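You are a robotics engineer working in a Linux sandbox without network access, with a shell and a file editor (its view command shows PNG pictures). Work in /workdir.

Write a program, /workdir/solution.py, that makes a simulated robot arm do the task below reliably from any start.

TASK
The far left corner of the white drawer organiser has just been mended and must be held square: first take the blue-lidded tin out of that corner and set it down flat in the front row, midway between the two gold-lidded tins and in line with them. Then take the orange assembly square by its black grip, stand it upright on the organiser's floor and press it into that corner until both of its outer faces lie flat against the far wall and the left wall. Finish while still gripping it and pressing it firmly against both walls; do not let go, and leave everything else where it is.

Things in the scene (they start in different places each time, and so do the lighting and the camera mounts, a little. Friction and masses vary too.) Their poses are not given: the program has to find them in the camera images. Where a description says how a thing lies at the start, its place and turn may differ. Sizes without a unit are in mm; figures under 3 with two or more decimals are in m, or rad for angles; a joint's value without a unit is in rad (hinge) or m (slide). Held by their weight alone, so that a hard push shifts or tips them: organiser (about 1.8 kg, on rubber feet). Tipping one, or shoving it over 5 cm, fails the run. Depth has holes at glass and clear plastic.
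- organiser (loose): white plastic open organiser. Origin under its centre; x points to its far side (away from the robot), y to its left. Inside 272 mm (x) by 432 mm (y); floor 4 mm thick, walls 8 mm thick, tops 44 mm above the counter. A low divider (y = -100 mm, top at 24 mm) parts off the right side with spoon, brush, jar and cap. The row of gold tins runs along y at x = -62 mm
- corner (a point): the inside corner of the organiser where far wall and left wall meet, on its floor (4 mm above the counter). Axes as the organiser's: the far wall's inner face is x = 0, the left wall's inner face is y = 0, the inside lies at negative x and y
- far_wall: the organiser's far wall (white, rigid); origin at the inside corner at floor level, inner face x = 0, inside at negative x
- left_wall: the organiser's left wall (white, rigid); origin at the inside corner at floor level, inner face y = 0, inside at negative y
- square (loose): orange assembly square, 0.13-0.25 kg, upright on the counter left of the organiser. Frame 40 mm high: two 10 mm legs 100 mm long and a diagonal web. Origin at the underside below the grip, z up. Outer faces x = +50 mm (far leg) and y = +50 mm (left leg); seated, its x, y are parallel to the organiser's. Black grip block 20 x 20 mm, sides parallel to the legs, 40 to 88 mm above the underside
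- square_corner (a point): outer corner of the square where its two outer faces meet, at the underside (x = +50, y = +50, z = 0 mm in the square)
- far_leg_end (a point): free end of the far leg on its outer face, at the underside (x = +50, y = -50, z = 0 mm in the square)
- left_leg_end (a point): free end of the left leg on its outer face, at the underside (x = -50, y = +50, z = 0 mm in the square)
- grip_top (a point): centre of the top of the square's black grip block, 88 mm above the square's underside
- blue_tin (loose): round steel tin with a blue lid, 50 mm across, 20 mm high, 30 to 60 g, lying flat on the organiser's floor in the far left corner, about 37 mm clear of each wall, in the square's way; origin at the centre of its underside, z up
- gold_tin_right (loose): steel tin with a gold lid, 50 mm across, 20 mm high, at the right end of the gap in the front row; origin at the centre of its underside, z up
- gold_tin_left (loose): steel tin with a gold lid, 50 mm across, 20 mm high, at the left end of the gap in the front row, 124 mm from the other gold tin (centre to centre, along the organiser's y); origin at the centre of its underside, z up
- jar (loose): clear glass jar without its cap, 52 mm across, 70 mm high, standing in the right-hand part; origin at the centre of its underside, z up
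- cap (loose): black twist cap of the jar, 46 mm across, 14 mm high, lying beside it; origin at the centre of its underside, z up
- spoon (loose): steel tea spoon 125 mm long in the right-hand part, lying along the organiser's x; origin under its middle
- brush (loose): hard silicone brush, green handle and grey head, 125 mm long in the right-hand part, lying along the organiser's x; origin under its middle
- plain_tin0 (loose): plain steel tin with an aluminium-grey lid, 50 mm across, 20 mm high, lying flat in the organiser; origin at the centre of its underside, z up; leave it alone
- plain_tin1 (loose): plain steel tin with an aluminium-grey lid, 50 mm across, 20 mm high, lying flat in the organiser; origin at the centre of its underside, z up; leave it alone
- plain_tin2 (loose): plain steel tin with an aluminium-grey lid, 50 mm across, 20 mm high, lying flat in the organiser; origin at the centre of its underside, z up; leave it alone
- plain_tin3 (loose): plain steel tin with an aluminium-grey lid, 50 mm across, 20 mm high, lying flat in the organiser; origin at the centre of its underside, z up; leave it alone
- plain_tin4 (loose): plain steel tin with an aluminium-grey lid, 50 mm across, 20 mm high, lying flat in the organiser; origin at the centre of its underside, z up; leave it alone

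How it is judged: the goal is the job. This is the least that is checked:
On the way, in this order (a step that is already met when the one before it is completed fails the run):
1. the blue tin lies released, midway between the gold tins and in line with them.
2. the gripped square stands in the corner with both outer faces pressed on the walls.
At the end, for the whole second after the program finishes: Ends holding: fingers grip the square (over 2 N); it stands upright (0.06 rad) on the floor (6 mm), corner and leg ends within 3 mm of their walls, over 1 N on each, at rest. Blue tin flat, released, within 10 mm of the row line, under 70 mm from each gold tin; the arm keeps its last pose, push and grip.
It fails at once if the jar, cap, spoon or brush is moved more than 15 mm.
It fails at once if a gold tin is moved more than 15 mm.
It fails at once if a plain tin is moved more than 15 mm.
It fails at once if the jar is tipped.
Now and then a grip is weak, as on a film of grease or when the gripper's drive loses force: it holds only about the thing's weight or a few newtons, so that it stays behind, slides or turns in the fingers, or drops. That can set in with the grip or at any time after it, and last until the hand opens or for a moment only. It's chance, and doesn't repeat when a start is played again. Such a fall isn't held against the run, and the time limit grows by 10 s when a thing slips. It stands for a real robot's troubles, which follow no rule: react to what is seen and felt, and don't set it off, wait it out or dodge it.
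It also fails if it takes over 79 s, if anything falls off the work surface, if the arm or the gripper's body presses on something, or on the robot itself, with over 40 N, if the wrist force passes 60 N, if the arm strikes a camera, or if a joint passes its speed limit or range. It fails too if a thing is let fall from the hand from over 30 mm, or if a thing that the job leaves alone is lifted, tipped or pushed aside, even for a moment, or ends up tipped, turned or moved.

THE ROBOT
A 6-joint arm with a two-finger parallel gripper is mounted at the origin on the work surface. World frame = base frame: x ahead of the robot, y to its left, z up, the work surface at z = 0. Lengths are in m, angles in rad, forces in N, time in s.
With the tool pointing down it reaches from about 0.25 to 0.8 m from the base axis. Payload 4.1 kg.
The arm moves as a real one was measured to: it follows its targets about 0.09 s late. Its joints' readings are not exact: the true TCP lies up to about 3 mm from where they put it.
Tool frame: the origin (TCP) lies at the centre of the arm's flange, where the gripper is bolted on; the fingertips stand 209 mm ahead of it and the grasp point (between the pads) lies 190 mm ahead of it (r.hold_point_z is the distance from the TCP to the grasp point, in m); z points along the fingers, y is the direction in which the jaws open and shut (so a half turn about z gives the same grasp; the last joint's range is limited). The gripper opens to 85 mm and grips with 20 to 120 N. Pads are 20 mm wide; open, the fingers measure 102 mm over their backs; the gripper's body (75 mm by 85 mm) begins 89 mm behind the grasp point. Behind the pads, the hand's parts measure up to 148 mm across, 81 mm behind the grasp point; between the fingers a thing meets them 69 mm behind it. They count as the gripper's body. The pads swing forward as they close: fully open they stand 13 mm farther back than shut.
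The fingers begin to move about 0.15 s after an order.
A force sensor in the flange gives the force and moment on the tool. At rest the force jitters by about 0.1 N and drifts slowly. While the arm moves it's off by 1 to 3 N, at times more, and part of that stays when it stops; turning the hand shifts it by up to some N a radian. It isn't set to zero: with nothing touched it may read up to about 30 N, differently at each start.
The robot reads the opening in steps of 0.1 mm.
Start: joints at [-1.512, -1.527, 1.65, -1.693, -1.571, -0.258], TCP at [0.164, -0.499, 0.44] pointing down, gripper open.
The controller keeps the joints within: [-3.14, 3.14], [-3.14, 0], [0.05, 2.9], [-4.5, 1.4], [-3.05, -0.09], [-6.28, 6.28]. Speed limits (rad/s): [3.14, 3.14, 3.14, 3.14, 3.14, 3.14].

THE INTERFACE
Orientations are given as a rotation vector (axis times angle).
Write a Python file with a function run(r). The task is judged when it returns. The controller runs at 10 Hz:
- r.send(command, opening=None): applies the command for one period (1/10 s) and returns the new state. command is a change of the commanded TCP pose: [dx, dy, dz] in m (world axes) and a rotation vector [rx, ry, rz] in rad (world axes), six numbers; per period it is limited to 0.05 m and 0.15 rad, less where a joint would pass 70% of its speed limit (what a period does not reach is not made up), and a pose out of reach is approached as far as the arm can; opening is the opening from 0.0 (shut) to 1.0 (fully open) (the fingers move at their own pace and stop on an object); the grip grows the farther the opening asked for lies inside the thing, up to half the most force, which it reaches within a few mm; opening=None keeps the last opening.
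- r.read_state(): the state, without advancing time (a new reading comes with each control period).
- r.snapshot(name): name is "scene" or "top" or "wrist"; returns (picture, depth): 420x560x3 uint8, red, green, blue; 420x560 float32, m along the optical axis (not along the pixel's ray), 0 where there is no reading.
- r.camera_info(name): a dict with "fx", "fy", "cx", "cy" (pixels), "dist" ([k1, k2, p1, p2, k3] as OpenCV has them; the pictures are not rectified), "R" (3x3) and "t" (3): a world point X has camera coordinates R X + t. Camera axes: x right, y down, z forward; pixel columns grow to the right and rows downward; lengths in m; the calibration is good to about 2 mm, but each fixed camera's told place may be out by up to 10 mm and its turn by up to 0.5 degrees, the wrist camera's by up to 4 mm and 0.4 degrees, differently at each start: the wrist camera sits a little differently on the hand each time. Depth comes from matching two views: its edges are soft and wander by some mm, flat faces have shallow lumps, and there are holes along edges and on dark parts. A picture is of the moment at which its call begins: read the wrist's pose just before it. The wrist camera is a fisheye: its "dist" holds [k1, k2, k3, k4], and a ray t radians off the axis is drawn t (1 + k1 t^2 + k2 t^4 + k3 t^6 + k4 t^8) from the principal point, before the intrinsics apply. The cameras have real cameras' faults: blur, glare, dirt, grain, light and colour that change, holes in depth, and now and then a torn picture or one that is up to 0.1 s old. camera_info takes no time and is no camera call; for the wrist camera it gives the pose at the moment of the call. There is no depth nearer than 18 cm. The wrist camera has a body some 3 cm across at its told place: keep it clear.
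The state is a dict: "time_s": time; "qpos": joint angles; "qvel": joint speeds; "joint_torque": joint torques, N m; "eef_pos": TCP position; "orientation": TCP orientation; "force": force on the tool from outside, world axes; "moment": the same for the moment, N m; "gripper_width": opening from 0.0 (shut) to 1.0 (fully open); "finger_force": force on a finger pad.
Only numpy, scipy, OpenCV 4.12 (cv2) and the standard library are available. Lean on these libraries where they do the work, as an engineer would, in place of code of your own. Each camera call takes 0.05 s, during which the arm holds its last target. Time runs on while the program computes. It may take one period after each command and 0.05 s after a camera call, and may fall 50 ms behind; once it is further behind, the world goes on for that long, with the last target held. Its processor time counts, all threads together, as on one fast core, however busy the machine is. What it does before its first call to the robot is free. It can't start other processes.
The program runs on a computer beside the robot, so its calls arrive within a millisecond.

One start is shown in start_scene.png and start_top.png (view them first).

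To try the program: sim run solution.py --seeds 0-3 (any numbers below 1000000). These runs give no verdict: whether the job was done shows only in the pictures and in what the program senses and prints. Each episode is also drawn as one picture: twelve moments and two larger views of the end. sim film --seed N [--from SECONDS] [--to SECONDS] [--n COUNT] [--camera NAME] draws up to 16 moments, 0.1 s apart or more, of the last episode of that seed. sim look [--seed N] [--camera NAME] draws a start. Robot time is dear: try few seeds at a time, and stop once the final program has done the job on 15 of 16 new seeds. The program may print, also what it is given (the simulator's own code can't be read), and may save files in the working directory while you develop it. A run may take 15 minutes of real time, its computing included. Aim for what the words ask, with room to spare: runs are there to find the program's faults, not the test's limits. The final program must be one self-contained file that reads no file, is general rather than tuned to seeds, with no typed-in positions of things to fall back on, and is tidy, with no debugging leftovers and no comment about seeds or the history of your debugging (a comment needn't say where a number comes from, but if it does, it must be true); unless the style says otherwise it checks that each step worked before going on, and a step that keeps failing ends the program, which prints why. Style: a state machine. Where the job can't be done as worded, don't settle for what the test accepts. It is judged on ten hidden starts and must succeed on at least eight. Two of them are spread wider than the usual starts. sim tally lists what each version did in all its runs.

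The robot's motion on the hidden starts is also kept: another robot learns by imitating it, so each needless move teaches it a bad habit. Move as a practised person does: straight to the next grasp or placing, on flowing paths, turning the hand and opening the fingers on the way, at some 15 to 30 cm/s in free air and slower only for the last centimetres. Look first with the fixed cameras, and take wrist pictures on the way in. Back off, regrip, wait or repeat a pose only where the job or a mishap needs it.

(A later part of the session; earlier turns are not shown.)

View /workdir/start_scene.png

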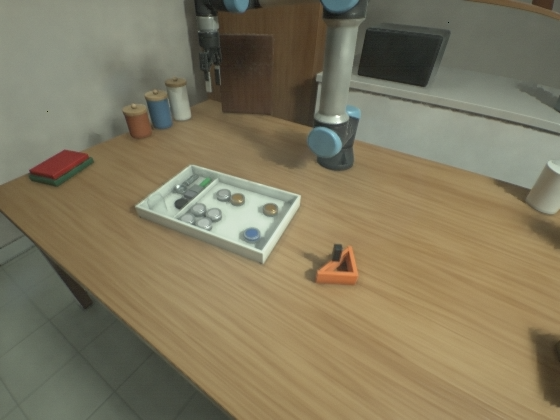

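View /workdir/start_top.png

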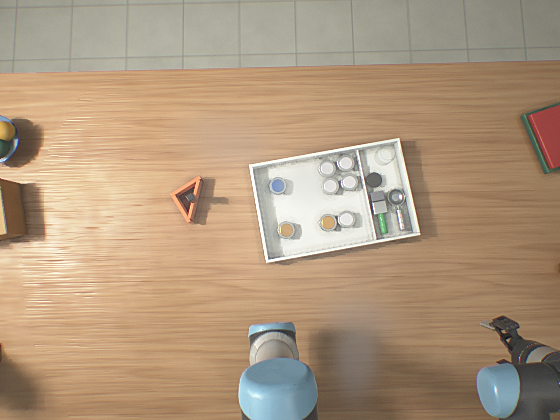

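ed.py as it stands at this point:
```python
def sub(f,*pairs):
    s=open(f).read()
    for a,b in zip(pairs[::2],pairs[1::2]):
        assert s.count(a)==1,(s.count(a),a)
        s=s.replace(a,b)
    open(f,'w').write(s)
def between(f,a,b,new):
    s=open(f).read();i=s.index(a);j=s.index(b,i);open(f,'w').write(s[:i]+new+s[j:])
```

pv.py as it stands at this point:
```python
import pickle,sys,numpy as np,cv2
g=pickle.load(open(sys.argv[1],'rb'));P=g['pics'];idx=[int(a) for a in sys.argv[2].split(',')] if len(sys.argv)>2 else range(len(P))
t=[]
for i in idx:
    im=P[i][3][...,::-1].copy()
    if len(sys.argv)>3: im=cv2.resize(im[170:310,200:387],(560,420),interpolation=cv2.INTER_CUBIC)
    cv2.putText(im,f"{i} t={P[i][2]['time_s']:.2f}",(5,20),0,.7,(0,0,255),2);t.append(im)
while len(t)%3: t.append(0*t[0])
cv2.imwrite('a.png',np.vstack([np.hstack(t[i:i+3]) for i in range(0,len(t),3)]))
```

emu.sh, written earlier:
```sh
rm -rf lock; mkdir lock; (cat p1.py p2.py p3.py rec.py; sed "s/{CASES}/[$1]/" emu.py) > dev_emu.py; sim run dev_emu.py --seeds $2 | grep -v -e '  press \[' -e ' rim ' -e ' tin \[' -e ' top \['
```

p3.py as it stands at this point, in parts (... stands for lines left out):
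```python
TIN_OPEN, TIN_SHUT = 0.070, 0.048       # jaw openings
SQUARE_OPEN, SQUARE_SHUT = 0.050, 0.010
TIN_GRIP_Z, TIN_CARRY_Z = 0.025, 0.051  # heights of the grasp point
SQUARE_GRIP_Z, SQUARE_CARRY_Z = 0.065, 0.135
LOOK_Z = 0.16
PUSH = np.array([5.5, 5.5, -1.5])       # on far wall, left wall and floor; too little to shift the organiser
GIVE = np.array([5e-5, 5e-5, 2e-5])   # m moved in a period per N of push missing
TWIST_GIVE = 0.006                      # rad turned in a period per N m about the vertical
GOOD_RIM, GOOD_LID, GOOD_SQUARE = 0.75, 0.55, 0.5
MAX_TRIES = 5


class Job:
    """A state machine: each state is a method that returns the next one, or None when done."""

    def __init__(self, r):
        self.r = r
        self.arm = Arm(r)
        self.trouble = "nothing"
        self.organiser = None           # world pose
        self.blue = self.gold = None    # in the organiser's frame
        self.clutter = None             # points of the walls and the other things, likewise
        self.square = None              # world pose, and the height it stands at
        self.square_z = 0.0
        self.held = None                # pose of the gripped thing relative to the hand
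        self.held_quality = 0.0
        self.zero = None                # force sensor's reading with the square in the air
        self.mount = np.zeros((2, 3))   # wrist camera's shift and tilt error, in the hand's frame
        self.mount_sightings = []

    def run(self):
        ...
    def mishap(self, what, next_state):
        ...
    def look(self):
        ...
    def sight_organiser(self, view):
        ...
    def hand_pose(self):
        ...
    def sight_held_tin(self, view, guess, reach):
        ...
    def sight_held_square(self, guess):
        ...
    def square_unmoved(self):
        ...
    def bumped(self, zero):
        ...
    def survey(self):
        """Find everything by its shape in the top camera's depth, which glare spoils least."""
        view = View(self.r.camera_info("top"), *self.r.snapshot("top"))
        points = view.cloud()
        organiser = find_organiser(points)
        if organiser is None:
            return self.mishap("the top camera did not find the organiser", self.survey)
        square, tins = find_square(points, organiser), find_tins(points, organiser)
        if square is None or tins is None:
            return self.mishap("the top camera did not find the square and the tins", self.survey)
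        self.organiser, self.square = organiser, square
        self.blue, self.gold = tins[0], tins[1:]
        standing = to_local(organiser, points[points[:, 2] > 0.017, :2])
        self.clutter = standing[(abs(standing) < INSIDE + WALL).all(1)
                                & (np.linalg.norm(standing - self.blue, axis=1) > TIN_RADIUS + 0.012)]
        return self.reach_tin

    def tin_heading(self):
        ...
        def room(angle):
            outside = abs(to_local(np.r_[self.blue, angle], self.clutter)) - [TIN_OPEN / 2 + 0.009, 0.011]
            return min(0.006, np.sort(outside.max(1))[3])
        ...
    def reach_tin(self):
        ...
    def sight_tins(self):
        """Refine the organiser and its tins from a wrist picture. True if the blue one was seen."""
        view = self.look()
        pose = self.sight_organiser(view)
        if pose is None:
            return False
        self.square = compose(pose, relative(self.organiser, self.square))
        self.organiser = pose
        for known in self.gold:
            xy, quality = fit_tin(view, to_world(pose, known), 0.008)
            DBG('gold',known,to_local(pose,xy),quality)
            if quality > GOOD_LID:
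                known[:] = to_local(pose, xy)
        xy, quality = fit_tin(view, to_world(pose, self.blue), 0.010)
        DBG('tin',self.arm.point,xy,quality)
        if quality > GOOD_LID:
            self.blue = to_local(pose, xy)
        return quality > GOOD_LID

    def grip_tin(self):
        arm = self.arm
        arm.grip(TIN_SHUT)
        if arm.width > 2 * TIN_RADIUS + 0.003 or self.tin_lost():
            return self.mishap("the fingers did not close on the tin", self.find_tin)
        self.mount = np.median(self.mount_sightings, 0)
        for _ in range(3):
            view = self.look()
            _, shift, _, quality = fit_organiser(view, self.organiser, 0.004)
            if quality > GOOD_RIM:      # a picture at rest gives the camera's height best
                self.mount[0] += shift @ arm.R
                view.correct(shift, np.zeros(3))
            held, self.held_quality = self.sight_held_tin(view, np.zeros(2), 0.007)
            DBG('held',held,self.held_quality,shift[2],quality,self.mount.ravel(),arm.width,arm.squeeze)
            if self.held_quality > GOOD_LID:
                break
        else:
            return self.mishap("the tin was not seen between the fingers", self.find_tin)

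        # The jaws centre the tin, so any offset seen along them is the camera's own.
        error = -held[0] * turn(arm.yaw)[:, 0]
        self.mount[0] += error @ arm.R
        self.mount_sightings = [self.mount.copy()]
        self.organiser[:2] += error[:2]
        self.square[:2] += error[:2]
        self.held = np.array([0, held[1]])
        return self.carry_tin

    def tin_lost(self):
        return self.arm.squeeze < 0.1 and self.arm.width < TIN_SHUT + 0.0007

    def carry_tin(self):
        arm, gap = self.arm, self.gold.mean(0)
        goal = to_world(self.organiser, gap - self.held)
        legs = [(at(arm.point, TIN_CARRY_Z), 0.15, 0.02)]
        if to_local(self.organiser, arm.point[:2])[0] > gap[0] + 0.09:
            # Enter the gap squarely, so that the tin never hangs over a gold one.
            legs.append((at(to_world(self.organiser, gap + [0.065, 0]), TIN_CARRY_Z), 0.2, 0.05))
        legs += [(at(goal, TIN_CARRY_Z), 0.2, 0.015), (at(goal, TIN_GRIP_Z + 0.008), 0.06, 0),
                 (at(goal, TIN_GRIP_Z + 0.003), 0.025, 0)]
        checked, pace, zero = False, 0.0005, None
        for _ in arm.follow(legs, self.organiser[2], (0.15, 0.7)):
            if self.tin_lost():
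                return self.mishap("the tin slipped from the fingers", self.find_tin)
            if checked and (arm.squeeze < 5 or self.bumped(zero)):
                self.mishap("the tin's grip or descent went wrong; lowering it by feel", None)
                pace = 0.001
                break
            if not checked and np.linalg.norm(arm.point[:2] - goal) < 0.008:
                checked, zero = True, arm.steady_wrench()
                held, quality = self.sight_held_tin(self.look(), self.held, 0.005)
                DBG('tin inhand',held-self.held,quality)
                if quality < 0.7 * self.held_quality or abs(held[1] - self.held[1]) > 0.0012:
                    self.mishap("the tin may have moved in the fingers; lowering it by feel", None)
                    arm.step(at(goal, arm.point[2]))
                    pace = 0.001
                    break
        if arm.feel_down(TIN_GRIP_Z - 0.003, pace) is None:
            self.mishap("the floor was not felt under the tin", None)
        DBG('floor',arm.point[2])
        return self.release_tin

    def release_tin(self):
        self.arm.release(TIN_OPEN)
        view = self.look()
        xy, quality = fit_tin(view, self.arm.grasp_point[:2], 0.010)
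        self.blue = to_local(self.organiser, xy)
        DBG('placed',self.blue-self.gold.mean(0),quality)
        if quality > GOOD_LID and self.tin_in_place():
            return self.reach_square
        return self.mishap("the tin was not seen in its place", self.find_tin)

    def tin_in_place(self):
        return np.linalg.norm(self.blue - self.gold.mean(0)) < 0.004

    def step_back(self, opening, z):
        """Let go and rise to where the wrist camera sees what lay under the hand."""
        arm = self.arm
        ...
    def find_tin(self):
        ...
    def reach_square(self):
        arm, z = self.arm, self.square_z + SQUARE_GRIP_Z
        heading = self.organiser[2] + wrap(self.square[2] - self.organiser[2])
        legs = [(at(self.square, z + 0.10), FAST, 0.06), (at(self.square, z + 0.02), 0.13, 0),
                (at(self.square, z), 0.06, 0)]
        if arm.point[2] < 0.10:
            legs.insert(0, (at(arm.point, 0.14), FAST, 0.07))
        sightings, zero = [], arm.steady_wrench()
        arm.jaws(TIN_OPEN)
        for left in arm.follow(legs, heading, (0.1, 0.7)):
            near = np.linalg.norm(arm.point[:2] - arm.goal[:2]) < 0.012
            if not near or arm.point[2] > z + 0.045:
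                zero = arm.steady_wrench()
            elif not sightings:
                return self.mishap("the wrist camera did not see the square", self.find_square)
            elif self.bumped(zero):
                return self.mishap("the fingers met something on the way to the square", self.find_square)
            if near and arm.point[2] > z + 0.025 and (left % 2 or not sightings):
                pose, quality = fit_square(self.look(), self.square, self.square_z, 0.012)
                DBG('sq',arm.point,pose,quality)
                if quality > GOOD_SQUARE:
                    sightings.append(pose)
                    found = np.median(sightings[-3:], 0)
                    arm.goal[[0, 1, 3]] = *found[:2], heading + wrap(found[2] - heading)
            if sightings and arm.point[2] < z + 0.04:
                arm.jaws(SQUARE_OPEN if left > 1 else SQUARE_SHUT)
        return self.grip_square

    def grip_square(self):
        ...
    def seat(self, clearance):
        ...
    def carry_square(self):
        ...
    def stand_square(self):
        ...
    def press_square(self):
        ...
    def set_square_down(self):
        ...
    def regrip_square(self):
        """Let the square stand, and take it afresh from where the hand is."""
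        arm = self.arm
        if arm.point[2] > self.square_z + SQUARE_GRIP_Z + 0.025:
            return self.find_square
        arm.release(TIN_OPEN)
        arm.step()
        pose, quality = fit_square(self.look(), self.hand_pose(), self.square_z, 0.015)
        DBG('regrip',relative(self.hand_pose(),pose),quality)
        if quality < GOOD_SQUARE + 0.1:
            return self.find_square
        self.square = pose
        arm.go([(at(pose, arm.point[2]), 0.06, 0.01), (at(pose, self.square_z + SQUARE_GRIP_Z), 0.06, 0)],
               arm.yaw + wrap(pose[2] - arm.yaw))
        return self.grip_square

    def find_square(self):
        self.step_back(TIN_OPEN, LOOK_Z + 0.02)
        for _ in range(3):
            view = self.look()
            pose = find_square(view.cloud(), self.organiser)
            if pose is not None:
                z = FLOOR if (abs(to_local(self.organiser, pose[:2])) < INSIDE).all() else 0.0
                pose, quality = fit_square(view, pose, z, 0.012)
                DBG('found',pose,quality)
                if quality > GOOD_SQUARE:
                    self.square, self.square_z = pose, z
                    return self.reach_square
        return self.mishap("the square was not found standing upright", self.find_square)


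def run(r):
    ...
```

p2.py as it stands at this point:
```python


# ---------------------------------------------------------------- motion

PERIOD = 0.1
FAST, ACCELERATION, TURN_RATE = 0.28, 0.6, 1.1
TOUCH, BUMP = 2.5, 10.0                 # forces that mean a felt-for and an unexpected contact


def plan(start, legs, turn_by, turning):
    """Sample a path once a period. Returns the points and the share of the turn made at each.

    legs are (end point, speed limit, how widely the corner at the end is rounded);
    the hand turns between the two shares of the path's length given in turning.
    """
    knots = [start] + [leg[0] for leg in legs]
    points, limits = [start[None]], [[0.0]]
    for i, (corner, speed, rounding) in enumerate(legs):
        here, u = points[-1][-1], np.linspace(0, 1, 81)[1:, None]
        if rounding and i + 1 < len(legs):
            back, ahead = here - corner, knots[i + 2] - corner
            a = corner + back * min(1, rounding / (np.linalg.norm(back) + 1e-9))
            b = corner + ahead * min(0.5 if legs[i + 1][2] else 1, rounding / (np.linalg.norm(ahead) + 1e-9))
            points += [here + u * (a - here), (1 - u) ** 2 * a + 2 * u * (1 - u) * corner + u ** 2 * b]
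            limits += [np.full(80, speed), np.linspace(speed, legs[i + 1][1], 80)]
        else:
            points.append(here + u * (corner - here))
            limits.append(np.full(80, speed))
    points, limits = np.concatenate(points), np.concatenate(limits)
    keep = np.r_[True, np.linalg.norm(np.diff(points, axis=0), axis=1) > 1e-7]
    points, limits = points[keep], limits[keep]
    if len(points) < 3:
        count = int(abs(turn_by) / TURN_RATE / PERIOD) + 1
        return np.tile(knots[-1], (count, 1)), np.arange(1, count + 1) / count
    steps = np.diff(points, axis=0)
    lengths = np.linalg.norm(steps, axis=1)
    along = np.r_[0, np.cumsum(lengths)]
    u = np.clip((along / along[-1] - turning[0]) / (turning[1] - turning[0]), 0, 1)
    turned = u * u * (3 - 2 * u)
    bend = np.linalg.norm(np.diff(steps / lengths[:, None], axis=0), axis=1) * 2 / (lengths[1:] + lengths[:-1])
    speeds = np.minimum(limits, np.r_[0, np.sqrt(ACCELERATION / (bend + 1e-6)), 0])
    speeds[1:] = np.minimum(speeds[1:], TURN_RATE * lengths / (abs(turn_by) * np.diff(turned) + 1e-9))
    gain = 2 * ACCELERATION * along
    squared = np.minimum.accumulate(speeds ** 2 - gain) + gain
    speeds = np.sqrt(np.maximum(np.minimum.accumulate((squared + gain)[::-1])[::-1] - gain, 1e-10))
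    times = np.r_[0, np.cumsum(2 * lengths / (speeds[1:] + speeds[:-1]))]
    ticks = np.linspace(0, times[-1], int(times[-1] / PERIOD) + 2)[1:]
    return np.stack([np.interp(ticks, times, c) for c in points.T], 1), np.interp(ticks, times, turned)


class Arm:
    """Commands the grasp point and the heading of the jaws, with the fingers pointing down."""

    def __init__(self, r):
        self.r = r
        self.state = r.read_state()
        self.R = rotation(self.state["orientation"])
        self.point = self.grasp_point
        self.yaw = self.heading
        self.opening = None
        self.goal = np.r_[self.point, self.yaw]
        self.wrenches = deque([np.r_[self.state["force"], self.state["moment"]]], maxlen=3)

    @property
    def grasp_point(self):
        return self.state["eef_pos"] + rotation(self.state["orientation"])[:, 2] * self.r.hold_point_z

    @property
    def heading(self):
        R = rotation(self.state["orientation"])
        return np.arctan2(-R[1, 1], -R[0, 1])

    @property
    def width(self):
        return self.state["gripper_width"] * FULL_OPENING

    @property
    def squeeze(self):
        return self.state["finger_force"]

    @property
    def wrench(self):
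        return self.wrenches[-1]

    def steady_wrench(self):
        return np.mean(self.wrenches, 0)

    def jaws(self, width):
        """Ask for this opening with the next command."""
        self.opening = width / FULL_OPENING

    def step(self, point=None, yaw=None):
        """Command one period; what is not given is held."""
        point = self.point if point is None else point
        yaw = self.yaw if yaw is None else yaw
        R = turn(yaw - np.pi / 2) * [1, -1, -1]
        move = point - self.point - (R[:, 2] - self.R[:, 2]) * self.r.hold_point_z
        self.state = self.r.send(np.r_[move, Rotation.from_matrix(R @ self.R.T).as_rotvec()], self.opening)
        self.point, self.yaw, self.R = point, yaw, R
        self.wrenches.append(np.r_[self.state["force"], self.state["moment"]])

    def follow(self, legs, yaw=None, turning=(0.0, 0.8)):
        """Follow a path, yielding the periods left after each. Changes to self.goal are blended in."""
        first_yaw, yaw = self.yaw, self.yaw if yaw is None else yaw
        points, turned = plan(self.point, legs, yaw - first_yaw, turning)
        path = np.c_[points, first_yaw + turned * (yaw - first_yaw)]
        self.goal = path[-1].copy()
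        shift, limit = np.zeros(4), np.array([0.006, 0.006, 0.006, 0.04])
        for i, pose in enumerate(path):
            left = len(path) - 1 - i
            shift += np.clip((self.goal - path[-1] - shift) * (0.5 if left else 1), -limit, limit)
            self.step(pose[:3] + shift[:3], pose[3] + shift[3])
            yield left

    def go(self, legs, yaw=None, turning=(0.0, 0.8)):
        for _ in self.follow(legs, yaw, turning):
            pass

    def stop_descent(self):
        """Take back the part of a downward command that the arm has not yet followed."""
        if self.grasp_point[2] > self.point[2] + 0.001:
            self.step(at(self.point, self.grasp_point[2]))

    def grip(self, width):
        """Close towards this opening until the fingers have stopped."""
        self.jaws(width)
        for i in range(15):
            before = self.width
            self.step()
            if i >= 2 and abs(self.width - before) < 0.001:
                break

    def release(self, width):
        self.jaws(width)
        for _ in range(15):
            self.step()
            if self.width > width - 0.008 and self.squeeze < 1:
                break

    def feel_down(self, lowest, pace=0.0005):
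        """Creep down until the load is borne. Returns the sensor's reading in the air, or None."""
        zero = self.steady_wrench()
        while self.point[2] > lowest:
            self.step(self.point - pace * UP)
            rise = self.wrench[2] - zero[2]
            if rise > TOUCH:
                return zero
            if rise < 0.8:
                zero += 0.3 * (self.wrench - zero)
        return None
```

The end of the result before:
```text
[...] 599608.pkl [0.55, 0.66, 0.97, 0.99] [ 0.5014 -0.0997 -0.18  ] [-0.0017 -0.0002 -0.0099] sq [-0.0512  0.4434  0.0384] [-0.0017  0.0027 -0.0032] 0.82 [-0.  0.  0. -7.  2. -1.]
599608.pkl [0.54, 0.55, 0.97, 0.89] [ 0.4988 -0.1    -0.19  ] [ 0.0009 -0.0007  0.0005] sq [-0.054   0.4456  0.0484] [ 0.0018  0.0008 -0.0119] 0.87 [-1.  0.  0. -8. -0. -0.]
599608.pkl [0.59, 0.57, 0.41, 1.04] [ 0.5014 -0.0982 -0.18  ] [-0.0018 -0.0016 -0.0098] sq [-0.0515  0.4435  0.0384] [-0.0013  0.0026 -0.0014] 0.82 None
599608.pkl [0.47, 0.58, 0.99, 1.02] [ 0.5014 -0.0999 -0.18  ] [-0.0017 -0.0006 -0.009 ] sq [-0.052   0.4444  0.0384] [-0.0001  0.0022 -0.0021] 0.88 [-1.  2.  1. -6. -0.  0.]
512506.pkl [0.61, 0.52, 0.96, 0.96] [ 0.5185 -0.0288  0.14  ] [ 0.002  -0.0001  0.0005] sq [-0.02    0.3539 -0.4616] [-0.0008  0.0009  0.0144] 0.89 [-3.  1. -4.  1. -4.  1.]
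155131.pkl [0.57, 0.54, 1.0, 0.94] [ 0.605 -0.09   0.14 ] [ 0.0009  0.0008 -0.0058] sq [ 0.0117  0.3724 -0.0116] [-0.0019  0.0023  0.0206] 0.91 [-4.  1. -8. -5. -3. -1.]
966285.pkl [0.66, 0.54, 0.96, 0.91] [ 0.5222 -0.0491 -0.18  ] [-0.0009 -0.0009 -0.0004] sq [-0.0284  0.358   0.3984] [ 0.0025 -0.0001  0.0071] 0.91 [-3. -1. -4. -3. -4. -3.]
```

```bash
cd /workdir; python3 - <<'E'
from ed import *
between('p3.py',"        standing =","        return self.reach_tin",'''        standing = to_local(organiser, points[points[:, 2] > 0.017, :2])
        others = standing[(abs(standing) < INSIDE - 0.012).all(1)
                          & (np.linalg.norm(standing - self.blue, axis=1) > TIN_RADIUS + 0.015)]
        walls = FLOOR_GRID[(abs(FLOOR_GRID) > INSIDE - 1.5 * CELL).any(2)]
        self.clutter = np.concatenate([others, walls])
''')
sub('p3.py',"known), 0.008)","known), 0.012)","self.blue), 0.010)","self.blue), 0.012)","self.square, self.square_z, 0.012)","self.square, self.square_z, 0.016)","min(0.006, np.sort","min(0.005, np.sort")
s=open('t5.py').read().replace("    o2,sh","    find_square(P[np.linalg.norm(P[:,:2]-sq[:2],axis=1)>.08],o);print(S[-1],end=' ');continue\n    o2,sh");open('t6.py','w').write(s)
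E
python3 t6.py; echo; bash emu.sh "('tin',13,2,52),('sq',12,2,24),('sq',17,2,24),('sq',8,1,20.3)" 11-14 | grep -v gold
```

```text
0.0 0.0 0.09 0.0 0.06 0.0 0.06 0.07 0.0 0.0 0.07 0.0 0.14 0.0 0.0 0.0 0.07 
seed 11: ran (24.09 s, 0.69 s of it while the program computed)
  peaks (forces smoothed over 0.04 s; joint_speed as a share of its limit): {'wrist_N': 15.05, 'joint_speed': 0.31}
  printed:
    find org 0.6035
    find sq 0.5977
    find tins 0.9344 1.0127
    CASE ('tin', 13, 2, 52)
    held [0.0003 0.0004] 0.9286 -0.0004 1.0 [-0.     -0.     -0.0021  0.0009 -0.0004  0.    ] 0.0483 17.2491
    tin inhand [-0.0001  0.0001] 0.8929
    6.6 s: the tin's grip or descent went wrong; lowering it by feel
    floor 0.0382
    placed [0.0052 0.0004] 0.8824
    8.0 s: the tin was not seen in its place
    found [-0.0587  0.0595] 0.8438
    held [0.0001 0.0004] 0.9286 -0.0005 0.9899 [-0.      0.0003 -0.0025  0.0023 -0.0009  0.    ] 0.0483 17.2869
    tin inhand [ 0. -0.] 0.9286
    floor 0.0245
    placed [0.0003 0.0001] 0.8333
    sq [0.547  0.3418 0.1389] [ 0.5466  0.3518 -0.1723] 0.802
    sq [0.5472 0.3486 0.1234] [ 0.5464  0.3515 -0.1675] 0.831
    sq [0.5468 0.3513 0.0961] [ 0.5462  0.3519 -0.1679] 0.7895
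    sq held [ 0.0001 -0.0002 -0.0057] 0.9151 0.0176 60.93
    inhand [-0.0002 -0.0001  0.0016] 0.8611 0.9151
    inhand [-0.0001 -0.0007  0.0136] 0.8056 0.9151
    inhand [-0.0002 -0.0005  0.0063] 0.9259 0.9151
    floor 0.069
    inhand [-0.0001 -0.0006  0.0047] 0.8349 0.9151
    Done: the tin is in the row and the square is held in the corner.
    /workdir/d/r9369214036.pkl
seed 12: ran (23.13 s, 0.18 s of it while the program computed)
  peaks (forces smoothed over 0.04 s; joint_speed as a share of its limit): {'wrist_N': 28.36, 'joint_speed': 0.36}
  printed:
    find org 0.5962
    find sq 0.5134
    find tins 0.9426 0.9682
    CASE ('sq', 12, 2, 24)
    held [0.0015 0.0006] 0.8929 0.0001 1.0 [-0.      0.      0.0003 -0.001  -0.0005  0.    ] 0.0483 17.2425
    tin inhand [0.0001 0.0002] 0.8214
    floor 0.0245
    placed [ 0.0005 -0.0001] 0.9
    sq [0.4917 0.3137 0.1391] [ 0.4829  0.3176 -0.4179] 0.8333
    sq [0.4874 0.3176 0.1236] [ 0.4816  0.3198 -0.417 ] 0.7306
    sq [0.4836 0.3189 0.0962] [ 0.4838  0.327  -0.4036] 0.6343
    sq held [ 0.0007 -0.002  -0.0052] 0.8704 0.0177 60.85
    inhand [-0.0001  0.0001 -0.0015] 0.8992 0.8704
    12.3 s: the grip on the square gave way
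    find sq 0.7663
    found [ 0.5426  0.163  -0.1349] 0.9228
    sq [0.5461 0.1703 0.151 ] [ 0.5426  0.1632 -0.1297] 0.7706
    sq [0.5428 0.1637 0.1191] [ 0.5425  0.163  -0.1336] 0.8272
    sq [0.5426 0.1631 0.0935] [ 0.5425  0.1634 -0.1374] 0.9255
    sq held [ 0.0006  0.0001 -0.0033] 0.9074 0.0177 60.8472
    inhand [ 0.0002 -0.0001 -0.0047] 0.9259 0.9074
    inhand [ 0.0002 -0.0005  0.009 ] 0.7963 0.9074
    inhand [-0.0003 -0.0003  0.004 ] 0.8704 0.9074
    floor 0.069
    inhand [-0.     -0.0008  0.0099] 0.8796 0.9074
    Done: the tin is in the row and the square is held in the corner.
    /workdir/d/r9370738282.pkl
seed 13: ran (23.73 s, 0.53 s of it while the program computed)
  peaks (forces smoothed over 0.04 s; joint_speed as a share of its limit): {'wrist_N': 12.84, 'joint_speed': 0.4}
  printed:
    find org 0.6371
    find sq 0.516
    find tins 0.9966 0.9766
    CASE ('sq', 8, 1, 20.3)
    held [-0.0006  0.0008] 0.9286 -0.0002 1.0 [ 0.      0.      0.0009  0.0011 -0.0033  0.    ] 0.0483 17.2581
    tin inhand [0.0001 0.    ] 0.8571
    floor 0.0245
    placed [0.0002 0.    ] 0.9667
    sq [0.556  0.268  0.1375] [ 0.5633  0.2782 -0.6565] 0.7788
    sq [0.5601 0.2748 0.1222] [ 0.5624  0.2717 -0.6541] 0.7828
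    sq [0.5622 0.2753 0.0953] [ 0.5621  0.2721 -0.65  ] 0.8416
    sq held [ 0.0002 -0.0001 -0.0094] 0.9074 0.0177 61.1209
    inhand [-0.0002 -0.0004  0.0073] 0.9259 0.9074
    12.0 s: the grip on the square gave way
    regrip [-0.     -0.0024 -0.0019] 0.8176
    sq held [ 0.0002 -0.0001 -0.0133] 0.9074 0.0177 61.1974
    inhand [-0.0002 -0.0002  0.0059] 0.9266 0.9074
    inhand [-0.     -0.0003  0.0067] 0.8611 0.9074
    inhand [-0.0001 -0.0005  0.0098] 0.8889 0.9074
    floor 0.0695
    inhand [-0.0001 -0.0008  0.0091] 0.844 0.9074
    Done: the tin is in the row and the square is held in the corner.
    /workdir/d/r9367076766.pkl
seed 14: ran (26.02 s, 0.62 s of it while the program computed)
  peaks (forces smoothed over 0.04 s; joint_speed as a share of its limit): {'wrist_N': 11.61, 'joint_speed': 0.3}
  printed:
    find org 0.6347
    find sq 0.534
    find tins 1.0075 0.9592
    CASE ('sq', 17, 2, 24)
    held [0.0004 0.0005] 0.9286 -0.0001 1.0 [ 0.     -0.     -0.001  -0.001  -0.0014  0.    ] 0.0483 17.2502
    tin inhand [ 0. -0.] 0.7857
    floor 0.0245
    placed [0.0002 0.    ] 0.9333
    sq [0.3738 0.3342 0.138 ] [ 0.3678  0.339  -0.008 ] 0.8224
    sq [0.3702 0.3383 0.1225] [ 0.3674  0.3393 -0.0094] 0.7615
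    sq [0.3681 0.3393 0.0955] [ 0.3672  0.3397 -0.0118] 0.8486
    sq held [ 0.0004  0.0003 -0.0076] 0.8889 0.0177 60.1828
    inhand [-0.0002 -0.0004  0.0067] 0.8585 0.8889
    13.6 s: the grip on the square gave way
    find sq 0.4312
    found [ 0.5789  0.2111 -1.6699] 0.5055
    sq [0.5837 0.2211 0.171 ] [ 0.5786  0.2106 -1.6856] 0.4945
    sq [0.5819 0.2175 0.162 ] [ 0.5789  0.2111 -1.6895] 0.4739
    sq [0.5812 0.2159 0.1566] [ 0.5813  0.2132 -1.7067] 0.4679
    sq [0.5807 0.2149 0.1523] [ 0.5827  0.2124 -1.7273] 0.436
    sq [0.5804 0.2142 0.1486] [ 0.5842  0.2116 -1.7441] 0.4
    sq [0.5801 0.2136 0.1451] [ 0.5877  0.2093 -1.6455] 0.356
    sq [0.5799 0.2132 0.1418] [ 0.5849  0.2087 -1.6554] 0.3498
    sq [0.5797 0.2128 0.1386] [ 0.5854  0.2085 -1.6384] 0.3571
    sq [0.5795 0.2124 0.1355] [ 0.5833  0.2096 -1.7165] 0.3966
    sq [0.5794 0.2121 0.1323] [ 0.584   0.209  -1.7333] 0.4402
    sq [0.5793 0.2119 0.1291] [ 0.5821  0.2087 -1.6904] 0.4439
    sq [0.5792 0.2116 0.1257] [ 0.5933  0.2077 -1.6506] 0.4566
    sq [0.5791 0.2115 0.1221] [ 0.5652  0.1946 -1.6068] 0.4241
    sq [0.579  0.2113 0.1182] [ 0.564   0.1972 -1.5716] 0.3493
    sq [0.5789 0.2112 0.1135] [ 0.5807  0.2105 -1.6637] 0.3467
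    19.7 s: the wrist camera did not see the square
    find sq 0.4445
    found [ 0.5799  0.2097 -1.6345] 0.3617
    find sq 0.4629
    found [ 0.5832  0.2091 -1.6928] 0.338
    find sq 0.478
    found [ 0.5615  0.2002 -1.4718] 0.3804
    20.9 s: the square was not found standing upright
    find sq 0.4478
    found [ 0.5789  0.1993 -1.5621] 0.3321
    find sq 0.4629
    found [ 0.5816  0.2024 -1.4731] 0.3613
    find sq 0.4676
    found [ 0.58    0.2013 -1.4875] 0.3029
    21.8 s: the square was not found standing upright
    find sq 0.4761
    found [ 0.5864  0.1984 -1.6369] 0.2821
    find sq 0.4376
    found [ 0.586   0.1981 -1.626 ] 0.2747
    find sq 0.486
    found [ 0.5831  0.1978 -1.6237] 0.3223
    22.6 s: the square was not found standing upright
    find sq 0.4712
    found [ 0.5793  0.1972 -1.641 ] 0.5206
    sq [0.5853 0.1976 0.1377] [ 0.5941  0.1797 -1.7582] 0.3452
    sq [0.5807 0.1973 0.1222] [ 0.5947  0.1795 -1.7658] 0.3811
    24.6 s: the wrist camera did not see the square
    Giving up: find_square was tried 5 times; last, the wrist camera did not see the square.
    /workdir/d/r9390032595.pkl
seed 11 drawn, picture: /workdir/pics/film_22_11.png
seed 12 drawn, picture: /workdir/pics/film_22_12.png
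seed 13 drawn, picture: /workdir/pics/film_22_13.png
seed 14 drawn, picture: /workdir/pics/film_22_14.png
4 run
```

```bash
cd /workdir; python3 - <<'E'
import pickle
g=pickle.load(open('d/r9390032595.pkl','rb'));print([(i,round(p[2]['time_s'],1)) for i,p in enumerate(g['pics'])])
E
python3 pv.py d/r9390032595.pkl 13,14,16,22,28,30
```

View /workdir/pics/film_22_14.png

View /workdir/a.png

```text
[(0, 0.0), (1, 3.5), (2, 3.7), (3, 4.0), (4, 5.1), (5, 6.5), (6, 8.0), (7, 10.4), (8, 10.5), (9, 10.8), (10, 11.7), (11, 12.1), (12, 17.2), (13, 17.5), (14, 17.6), (15, 17.8), (16, 17.9), (17, 18.1), (18, 18.2), (19, 18.4), (20, 18.5), (21, 18.7), (22, 18.8), (23, 19.0), (24, 19.1), (25, 19.3), (26, 19.4), (27, 19.6), (28, 20.9), (29, 21.0), (30, 21.0), (31, 21.8), (32, 21.8), (33, 21.9), (34, 22.6), (35, 22.7), (36, 22.7), (37, 23.5), (38, 24.3), (39, 24.5)]
```

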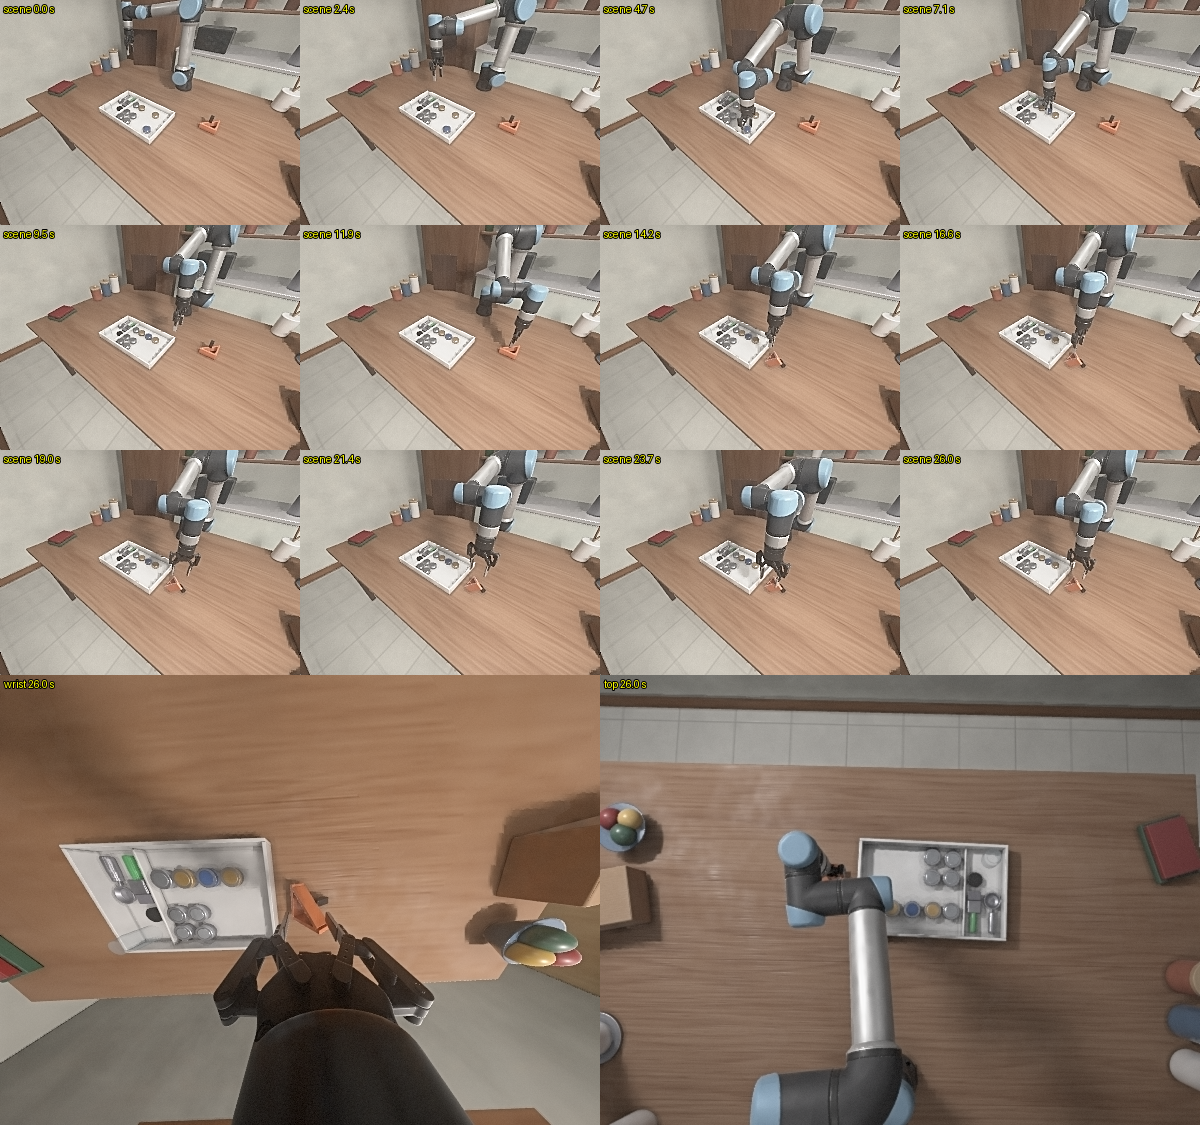

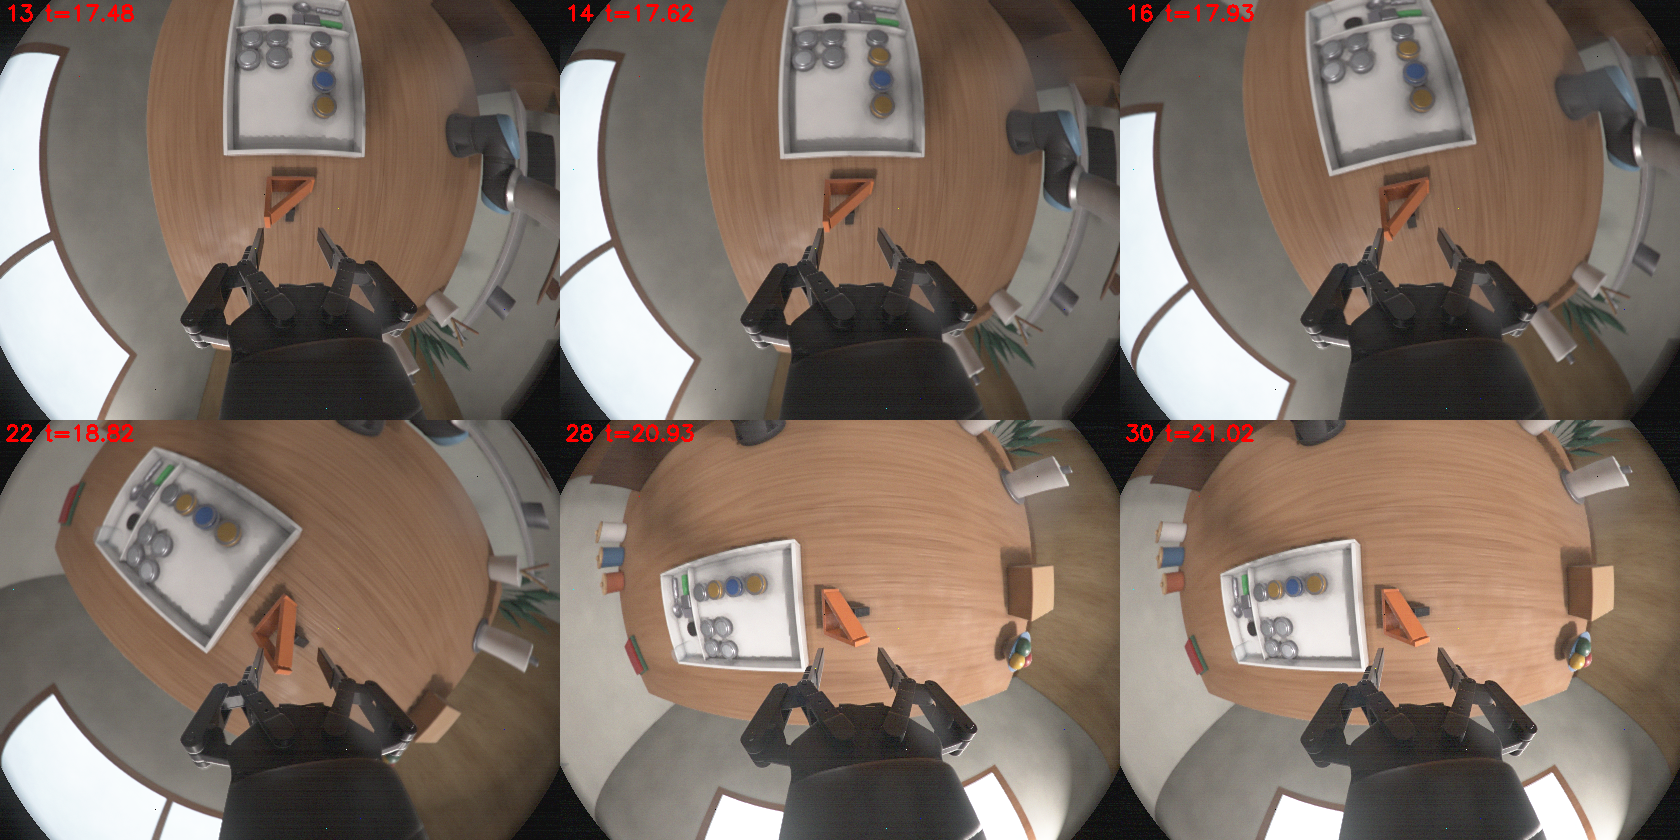

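```bash
cd /workdir; python3 - <<'E'
from ed import *
sub('p2.py','''    @property
    def wrench(''','''    @property
    def empty(self):
        """Whether the fingers have closed as far as asked without meeting anything."""
        return self.squeeze < 0.1 and self.width < self.opening * FULL_OPENING + 0.0007

    @property
    def wrench(''',"while self.point[2] > lowest:","while self.point[2] > lowest and not self.empty:")
between('p3.py',"    def tin_lost(","    def carry_tin(","")
sub('p3.py',"or self.tin_lost():","or arm.empty:","if self.tin_lost():","if arm.empty:",
'''        for known in self.gold:
            xy, quality = fit_tin(view, to_world(pose, known), 0.012)
            DBG('gold',known,to_local(pose,xy),quality)
            if quality > GOOD_LID:
                known[:] = to_local(pose, xy)
''','''        for sightings in self.gold:
            xy, quality = fit_tin(view, to_world(pose, sightings[0]), 0.012)
            DBG('gold',sightings[0],to_local(pose,xy),quality)
            if quality > GOOD_LID:
                sightings.append(to_local(pose, xy))
''',"self.blue, self.gold = tins[0], tins[1:]","self.blue, self.gold = tins[0], [[tins[1]], [tins[2]]]",
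"arm, gap = self.arm, self.gold.mean(0)","arm, gap = self.arm, self.gap()",
"DBG('placed',self.blue-self.gold.mean(0)","DBG('placed',self.blue-self.gap()",
"self.blue - self.gold.mean(0)) < 0.004","self.blue - self.gap()) < 0.004",
"    def tin_in_place(",'''    def gap(self):
        """The point midway between the gold tins."""
        return np.mean([np.median(sightings, 0) for sightings in self.gold], 0)

    def tin_in_place(''',
"        self.blue = self.gold = None    # in the organiser's frame\n","        self.blue = None                # centre, in the organiser's frame\n        self.gold = None                # sightings of each gold tin, likewise\n",
'''                if quality > GOOD_SQUARE:
                    self.square, self''','''                if quality > SURE_SQUARE:
                    self.square, self''',"quality < GOOD_SQUARE + 0.1","quality < SURE_SQUARE",
"GOOD_RIM, GOOD_LID, GOOD_SQUARE = 0.75, 0.55, 0.5\n","GOOD_RIM, GOOD_LID = 0.75, 0.55         # least shares of a fit's points that must lie on edges\nGOOD_SQUARE, SURE_SQUARE = 0.5, 0.6     # the second, for a square that may have fallen over\n")
E
cat p1.py p2.py p3.py rec.py > dev.py; sim run dev.py --seeds 20-27 > o.txt; grep -v -e '  press \[' -e ' gold' -e ' find ' -e ' tin \[' -e inhand -e drawn o.txt | cut -c1-150; grep -B1 -h 'inhand' o.txt | grep press;  grep inhand o.txt | tr -d '[]' | awk '{printf "%s|", $0}' | tr -s ' '
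```

```text
seed 20: ran (21.08 s, 0.18 s of it while the program computed)
  peaks (forces smoothed over 0.04 s; joint_speed as a share of its limit): {'wrist_N': 10.38, 'joint_speed': 0.35}
  printed:
    rim [ 0.6028 -0.2214  0.1972] 0.0004 [-0.0016  0.0012  0.    ] 1.0
    rim [ 0.6025 -0.2211  0.1959] 0.0005 [-0.0015  0.0008  0.    ] 1.0
    rim [ 0.6038 -0.2205  0.1945] 0.0042 [-0.0008  0.001   0.    ] 1.0
    rim [ 0.6024 -0.2217  0.1949] 0.0007 [-0.0013  0.0003  0.    ] 1.0
    held [0.0011 0.0002] 0.9286 -0.0004 1.0 [ 0.     -0.     -0.0003 -0.0012  0.0012 -0.    ] 0.0483 17.2461
    floor 0.0245
    placed [ 0.0001 -0.0001] 0.9333
    sq [0.4712 0.4565 0.1371] [ 0.4655  0.4573 -0.3913] 0.7628
    sq [0.4682 0.4586 0.1218] [ 0.4651  0.4576 -0.3901] 0.7569
    sq [0.466  0.4581 0.0951] [ 0.465   0.458  -0.3911] 0.7714
    sq held [ 0.0002 -0.0004 -0.0017] 0.8611 0.0177 61.4445
    11.9 s: the grip on the square gave way
    regrip [-0.0007 -0.0004  0.0045] 0.7823
    sq held [ 0.0001 -0.0001 -0.0063] 0.8981 0.0177 61.0737
    floor 0.0695
    Done: the tin is in the row and the square is held in the corner.
    /workdir/d/r9521373856.pkl
seed 21: ran (26.77 s, 0.17 s of it while the program computed)
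  peaks (forces smoothed over 0.04 s; joint_speed as a share of its limit): {'wrist_N': 14.42, 'joint_speed': 0.37}
  printed:
    rim [ 0.5104 -0.093   0.0234] -0.0 [ 0.0024 -0.0003  0.    ] 1.0
    rim [ 0.5101 -0.0942  0.0216] 0.0 [ 0.0023 -0.0001  0.    ] 1.0
    rim [ 0.5099 -0.0947  0.0218] 0.0001 [0.0021 0.0002 0.    ] 1.0
    rim [ 0.5101 -0.0938  0.0214] 0.0 [ 0.0027 -0.0004  0.    ] 1.0
    held [0.0013 0.0004] 0.9286 -0.0004 1.0 [ 0.     -0.      0.0004  0.0003 -0.0023  0.    ] 0.0483 17.2494
    floor 0.0245
    placed [ 0.0003 -0.0001] 0.8667
    sq [0.4506 0.2181 0.1386] [ 0.4466  0.2235 -0.309 ] 0.8111
    sq [0.4486 0.2227 0.1232] [ 0.4464  0.2234 -0.3077] 0.7991
    sq [0.447  0.2237 0.096 ] [ 0.4462  0.2236 -0.3029] 0.8315
    sq held [-0.0003  0.0002 -0.0099] 0.8796 0.0177 60.787
    12.3 s: the square moved in the fingers
    regrip [-0.0006 -0.0012  0.0062] 0.8346
    sq held [-0.0004 -0.      0.0003] 0.8889 0.0177 60.7907
    18.4 s: the grip on the square gave way
    regrip [-0.0005 -0.0001  0.0061] 0.8468
    sq held [-0.0004  0.0001  0.001 ] 0.8981 0.0177 60.768
    20.4 s: the grip on the square gave way
    regrip [-0.0006 -0.0001  0.0067] 0.8065
    sq held [-0.0003  0.0002 -0.0019] 0.8889 0.0177 60.8151
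    floor 0.069
    Done: the tin is in the row and the square is held in the corner.
    /workdir/d/r9534670453.pkl
seed 22: ran (18.35 s, 0.35 s of it while the program computed)
  peaks (forces smoothed over 0.04 s; joint_speed as a share of its limit): {'wrist_N': 11.04, 'joint_speed': 0.31}
  printed:
    rim [ 0.5384 -0.1213 -0.2109] 0.0022 [0.0026 0.0003 0.    ] 1.0
    rim [ 0.5385 -0.1212 -0.2111] 0.0025 [ 0.0029 -0.0006  0.    ] 1.0
    rim [ 0.538  -0.1219 -0.2115] 0.0023 [ 0.0031 -0.0002  0.    ] 1.0
    rim [ 0.538  -0.1218 -0.212 ] 0.0024 [ 0.0034 -0.0003  0.    ] 1.0
    held [0.0006 0.0005] 0.8929 -0.0001 1.0 [ 0.     -0.     -0.0022 -0.0004 -0.003   0.    ] 0.0483 17.2396
    floor 0.0245
    placed [0.0004 0.0002] 0.9333
    sq [0.4076 0.2787 0.1368] [ 0.4005  0.284  -0.4015] 0.717
    sq [0.4036 0.283  0.1215] [ 0.4004  0.2837 -0.399 ] 0.7431
    sq [0.4011 0.284  0.0949] [ 0.4006  0.2841 -0.4073] 0.7886
    sq held [ 0.0003  0.0001 -0.0077] 0.8585 0.0177 60.5145
    floor 0.069
    Done: the tin is in the row and the square is held in the corner.
    /workdir/d/r9515015395.pkl
seed 23: ran (17.68 s, 0.28 s of it while the program computed)
  peaks (forces smoothed over 0.04 s; joint_speed as a share of its limit): {'wrist_N': 12.14, 'joint_speed': 0.44}
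  printed:
    rim [ 0.5424 -0.103  -0.0034] -0.0021 [-0.0014 -0.0008  0.    ] 1.0
    rim [ 0.542  -0.1025 -0.0046] -0.0019 [-0.0014 -0.001   0.    ] 0.9917
    rim [ 0.5417 -0.103  -0.0048] -0.0019 [-0.001  -0.0008  0.    ] 1.0
    rim [ 0.5416 -0.103  -0.0052] -0.002 [-0.0008 -0.0005  0.    ] 1.0
    held [0.0014 0.0002] 0.9286 -0.0002 1.0 [-0.      0.      0.0022  0.0008  0.0012 -0.    ] 0.0483 17.2523
    floor 0.0245
    placed [0.0002 0.    ] 0.9667
    sq [0.5378 0.2858 0.1354] [ 0.5376  0.2883 -0.5186] 0.8235
    sq [0.538  0.2886 0.1203] [ 0.5372  0.2884 -0.519 ] 0.8182
    sq [0.5376 0.2887 0.0942] [ 0.5372  0.2889 -0.523 ] 0.754
    sq held [-0.0003  0.0002 -0.0079] 0.8519 0.0177 61.0725
    floor 0.069
    Done: the tin is in the row and the square is held in the corner.
    /workdir/d/r9513403569.pkl
seed 24: ran (18.86 s, 0.11 s of it while the program computed)
  peaks (forces smoothed over 0.04 s; joint_speed as a share of its limit): {'wrist_N': 12.94, 'joint_speed': 0.28}
  printed:
    rim [ 0.5017 -0.2272 -0.0959] 0.0013 [0.0013 0.0006 0.    ] 1.0
    rim [ 0.5014 -0.2284 -0.0968] 0.0019 [0.0005 0.0004 0.    ] 0.9758
    rim [ 0.501  -0.2282 -0.0981] 0.0025 [ 0.0014 -0.0001  0.    ] 1.0
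    held [0.0045 0.0004] 0.8929 0.0005 1.0 [ 0.     -0.     -0.0023 -0.0005 -0.0012  0.    ] 0.0483 17.237
    floor 0.0245
    placed [ 0.0004 -0.0001] 1.0
    sq [0.5242 0.3653 0.1371] [0.5182 0.376  0.3844] 0.8384
    sq [0.5215 0.3723 0.1218] [0.5177 0.3762 0.3825] 0.8413
    sq [0.5189 0.3755 0.0951] [0.5175 0.3764 0.3834] 0.867
    sq held [-0.0002  0.0002 -0.0029] 0.8585 0.0177 61.1547
    floor 0.069
    Done: the tin is in the row and the square is held in the corner.
    /workdir/d/r9554337466.pkl
seed 25: ran (18.39 s, 0.09 s of it while the program computed)
  peaks (forces smoothed over 0.04 s; joint_speed as a share of its limit): {'wrist_N': 10.22, 'joint_speed': 0.27}
  printed:
    rim [ 0.5766 -0.2302 -0.0742] 0.0095 [0.0023 0.0016 0.    ] 1.0
    rim [ 0.5749 -0.2307 -0.0751] 0.0123 [0.0028 0.001  0.    ] 0.9916
    rim [ 0.5648 -0.2396 -0.0756] 0.0016 [0.0031 0.0003 0.    ] 1.0
    rim [ 0.5645 -0.2398 -0.0763] 0.0018 [ 0.0042 -0.      0.    ] 1.0
    held [0.0038 0.0002] 0.8929 -0.0042 1.0 [ 0.     -0.     -0.0015 -0.0008 -0.0029  0.    ] 0.0483 17.2409
    floor 0.0245
    placed [ 0.0001 -0.    ] 0.9655
    sq [0.5224 0.3244 0.1394] [ 0.5212  0.3324 -0.056 ] 0.8673
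    sq [0.5219 0.3303 0.1238] [ 0.521   0.3321 -0.0573] 0.8858
    sq [0.5213 0.3322 0.0963] [ 0.521   0.3324 -0.059 ] 0.8743
    sq held [ 0.0006  0.0001 -0.0039] 0.8679 0.0177 61.006
    floor 0.069
    Done: the tin is in the row and the square is held in the corner.
    /workdir/d/r9557653079.pkl
seed 26: ran (23.32 s, 0.12 s of it while the program computed)
  peaks (forces smoothed over 0.04 s; joint_speed as a share of its limit): {'wrist_N': 15.22, 'joint_speed': 0.29}
  printed:
    rim [ 0.5111 -0.0626 -0.0805] 0.0011 [-0.0002  0.0015  0.    ] 1.0
    rim [ 0.5107 -0.0629 -0.0806] 0.0012 [-0.0008  0.0018  0.    ] 1.0
    rim [ 0.5103 -0.0633 -0.0817] 0.0013 [-0.0002  0.0013  0.    ] 1.0
    rim [ 0.5102 -0.0636 -0.0821] 0.0014 [-0.0003  0.001   0.    ] 1.0
    held [0.0019 0.0005] 0.9643 -0.0002 1.0 [-0.     -0.     -0.001  -0.0014  0.0004 -0.    ] 0.0483 17.2712
    floor 0.0245
    placed [0.0003 0.0001] 0.931
    sq [0.4353 0.338  0.1363] [ 0.4345  0.3425 -0.2648] 0.8102
    sq [0.4348 0.3419 0.1211] [ 0.434   0.3425 -0.2648] 0.7763
    sq [0.4344 0.3427 0.0947] [ 0.434   0.3427 -0.2674] 0.773
    sq held [ 0.0005 -0.     -0.0085] 0.8704 0.0176 60.4286
    12.8 s: the grip on the square gave way
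    regrip [ 0.0006 -0.0026 -0.0062] 0.8217
    sq held [ 0.0004  0.0001 -0.0039] 0.9074 0.0177 60.4127
    floor 0.069
    Done: the tin is in the row and the square is held in the corner.
    /workdir/d/r9573052802.pkl
seed 27: ran (17.86 s, 0.11 s of it while the program computed)
  peaks (forces smoothed over 0.04 s; joint_speed as a share of its limit): {'wrist_N': 12.84, 'joint_speed': 0.28}
  printed:
    rim [ 0.5113 -0.1326 -0.0969] 0.0018 [ 0.0022 -0.0003  0.    ] 1.0
    rim [ 0.511  -0.1327 -0.0985] 0.0024 [ 0.0025 -0.001   0.    ] 1.0
    rim [ 0.5111 -0.1329 -0.0987] 0.0022 [ 0.0023 -0.0014  0.    ] 0.9915
    held [-0.0007  0.0008] 0.9286 -0.0002 1.0 [ 0.     -0.     -0.0019  0.0008 -0.0025  0.    ] 0.0483 17.2523
    floor 0.0245
    placed [ 0.0002 -0.0001] 0.9643
    sq [0.445  0.4028 0.1387] [ 0.4454  0.4116 -0.0383] 0.7971
    sq [0.4451 0.409  0.1232] [ 0.4452  0.4116 -0.0356] 0.8152
    sq [0.4453 0.4114 0.0959] [ 0.4449  0.4119 -0.0336] 0.7946
    sq held [-0.0004 -0.0001 -0.0028] 0.8302 0.0177 61.2964
    floor 0.0695
    Done: the tin is in the row and the square is held in the corner.
    /workdir/d/r9570941286.pkl
8 run
      press [ 5.7  5.4 -2.2] 0.0 [0.3528 1.3294] 69.99 0.0017 61
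      press [ 5.1  5.5 -2.3] 0.0 [0.2691 0.6923] 69.61 0.0041 61
      press [ 5.4  5.4 -2.4] -0.01 [0.4137 1.651 ] 69.99 0.0005 60
      press [ 5.1  5.6 -2.6] -0.01 [0.4058 0.7993] 70.02 0.0022 61
      press [ 5.2  5.1 -1.9] 0.01 [-0.396   1.7546] 69.92 -0.0006 61
      press [ 5.5  5.8 -2.2] 0.01 [0.1333 2.1514] 69.85 -0.0029 61
      press [ 5.1  5.5 -2.3] -0.01 [-0.0526  1.8096] 69.8 0.0005 60
      press [ 5.2  5.1 -2.6] -0.0 [ 0.2502 -0.0774] 70.04 0.0003 61
 tin inhand 0. 0.0001 0.8571| inhand -0.0001 -0.0005 0.0043 0.8333 0.8981| inhand -0. -0.0003 0.0044 0.9537 0.8981| inhand -0. -0.0004 0.0038 0.9259 0.8981| inhand 0.0001 -0.0005 0.0023 0.9074 0.8981| tin inhand 0.0001 0.0001 0.9286| inhand -0.0002 -0.0005 0.0074 0.9074 0.8796| inhand -0.0002 -0.0016 0.0165 0.8519 0.8796| inhand 0.0031 -0.0063 0.0181 0.875 0.8796| inhand -0. -0.0003 -0.0022 0.8879 0.8889| tin inhand 0. -0. 0.8571| inhand -0.0002 -0.0003 0.0041 0.8224 0.8585| inhand -0.0002 -0.0001 0.0056 0.9439 0.8585| inhand -0.0002 -0.0002 0.0033 0.9439 0.8585| inhand -0.0002 -0.0005 0.0023 0.8972 0.8585| tin inhand -0. 0.0001 0.9286| inhand -0. -0. -0.0041 0.8611 0.8519| inhand 0. -0.0004 0.0011 0.8981 0.8519| inhand -0. -0.0004 0.0057 0.9167 0.8519| inhand -0.0003 -0.0004 0.0007 0.8981 0.8519| tin inhand 0.0001 0.0001 0.9286| inhand -0.0001 -0.0001 0.0034 0.9048 0.8585| inhand -0.0001 -0. -0.0003 0.9429 0.8585| inhand -0.0002 -0.0003 0.0023 0.9143 0.8585| inhand -0.0002 -0.0002 -0.0017 0.8667 0.8585| tin inhand 0.0003 0. 0.7143| inhand -0.0001 -0.0004 0.0065 0.9245 0.8679| inhand -0.0001 -0.0002 0.005 0.8692 0.8679| inhand -0.0001 -0.0003 0.006 0.8785 0.8679| inhand -0. -0.0007 0.006 0.8381 0.8679| tin inhand -0.0003 -0.0001 0.8571| inhand -0.0001 0.0001 -0.0015 0.8148 0.8704| inhand 0.0002 -0.0009 0.0077 0.8056 0.9074| tin inhand -0.0002 -0.0001 0.8214| inhand -0.0002 -0.0003 0.0027 0.8349 0.8302| inhand -0.0001 -0.0004 0.0029 0.945 0.8302| inhand -0.0002 -0.0005 0.0026 0.9083 0.8302| inhand -0.0002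 -0.0003 0.0002 0.9083 0.8302|
```

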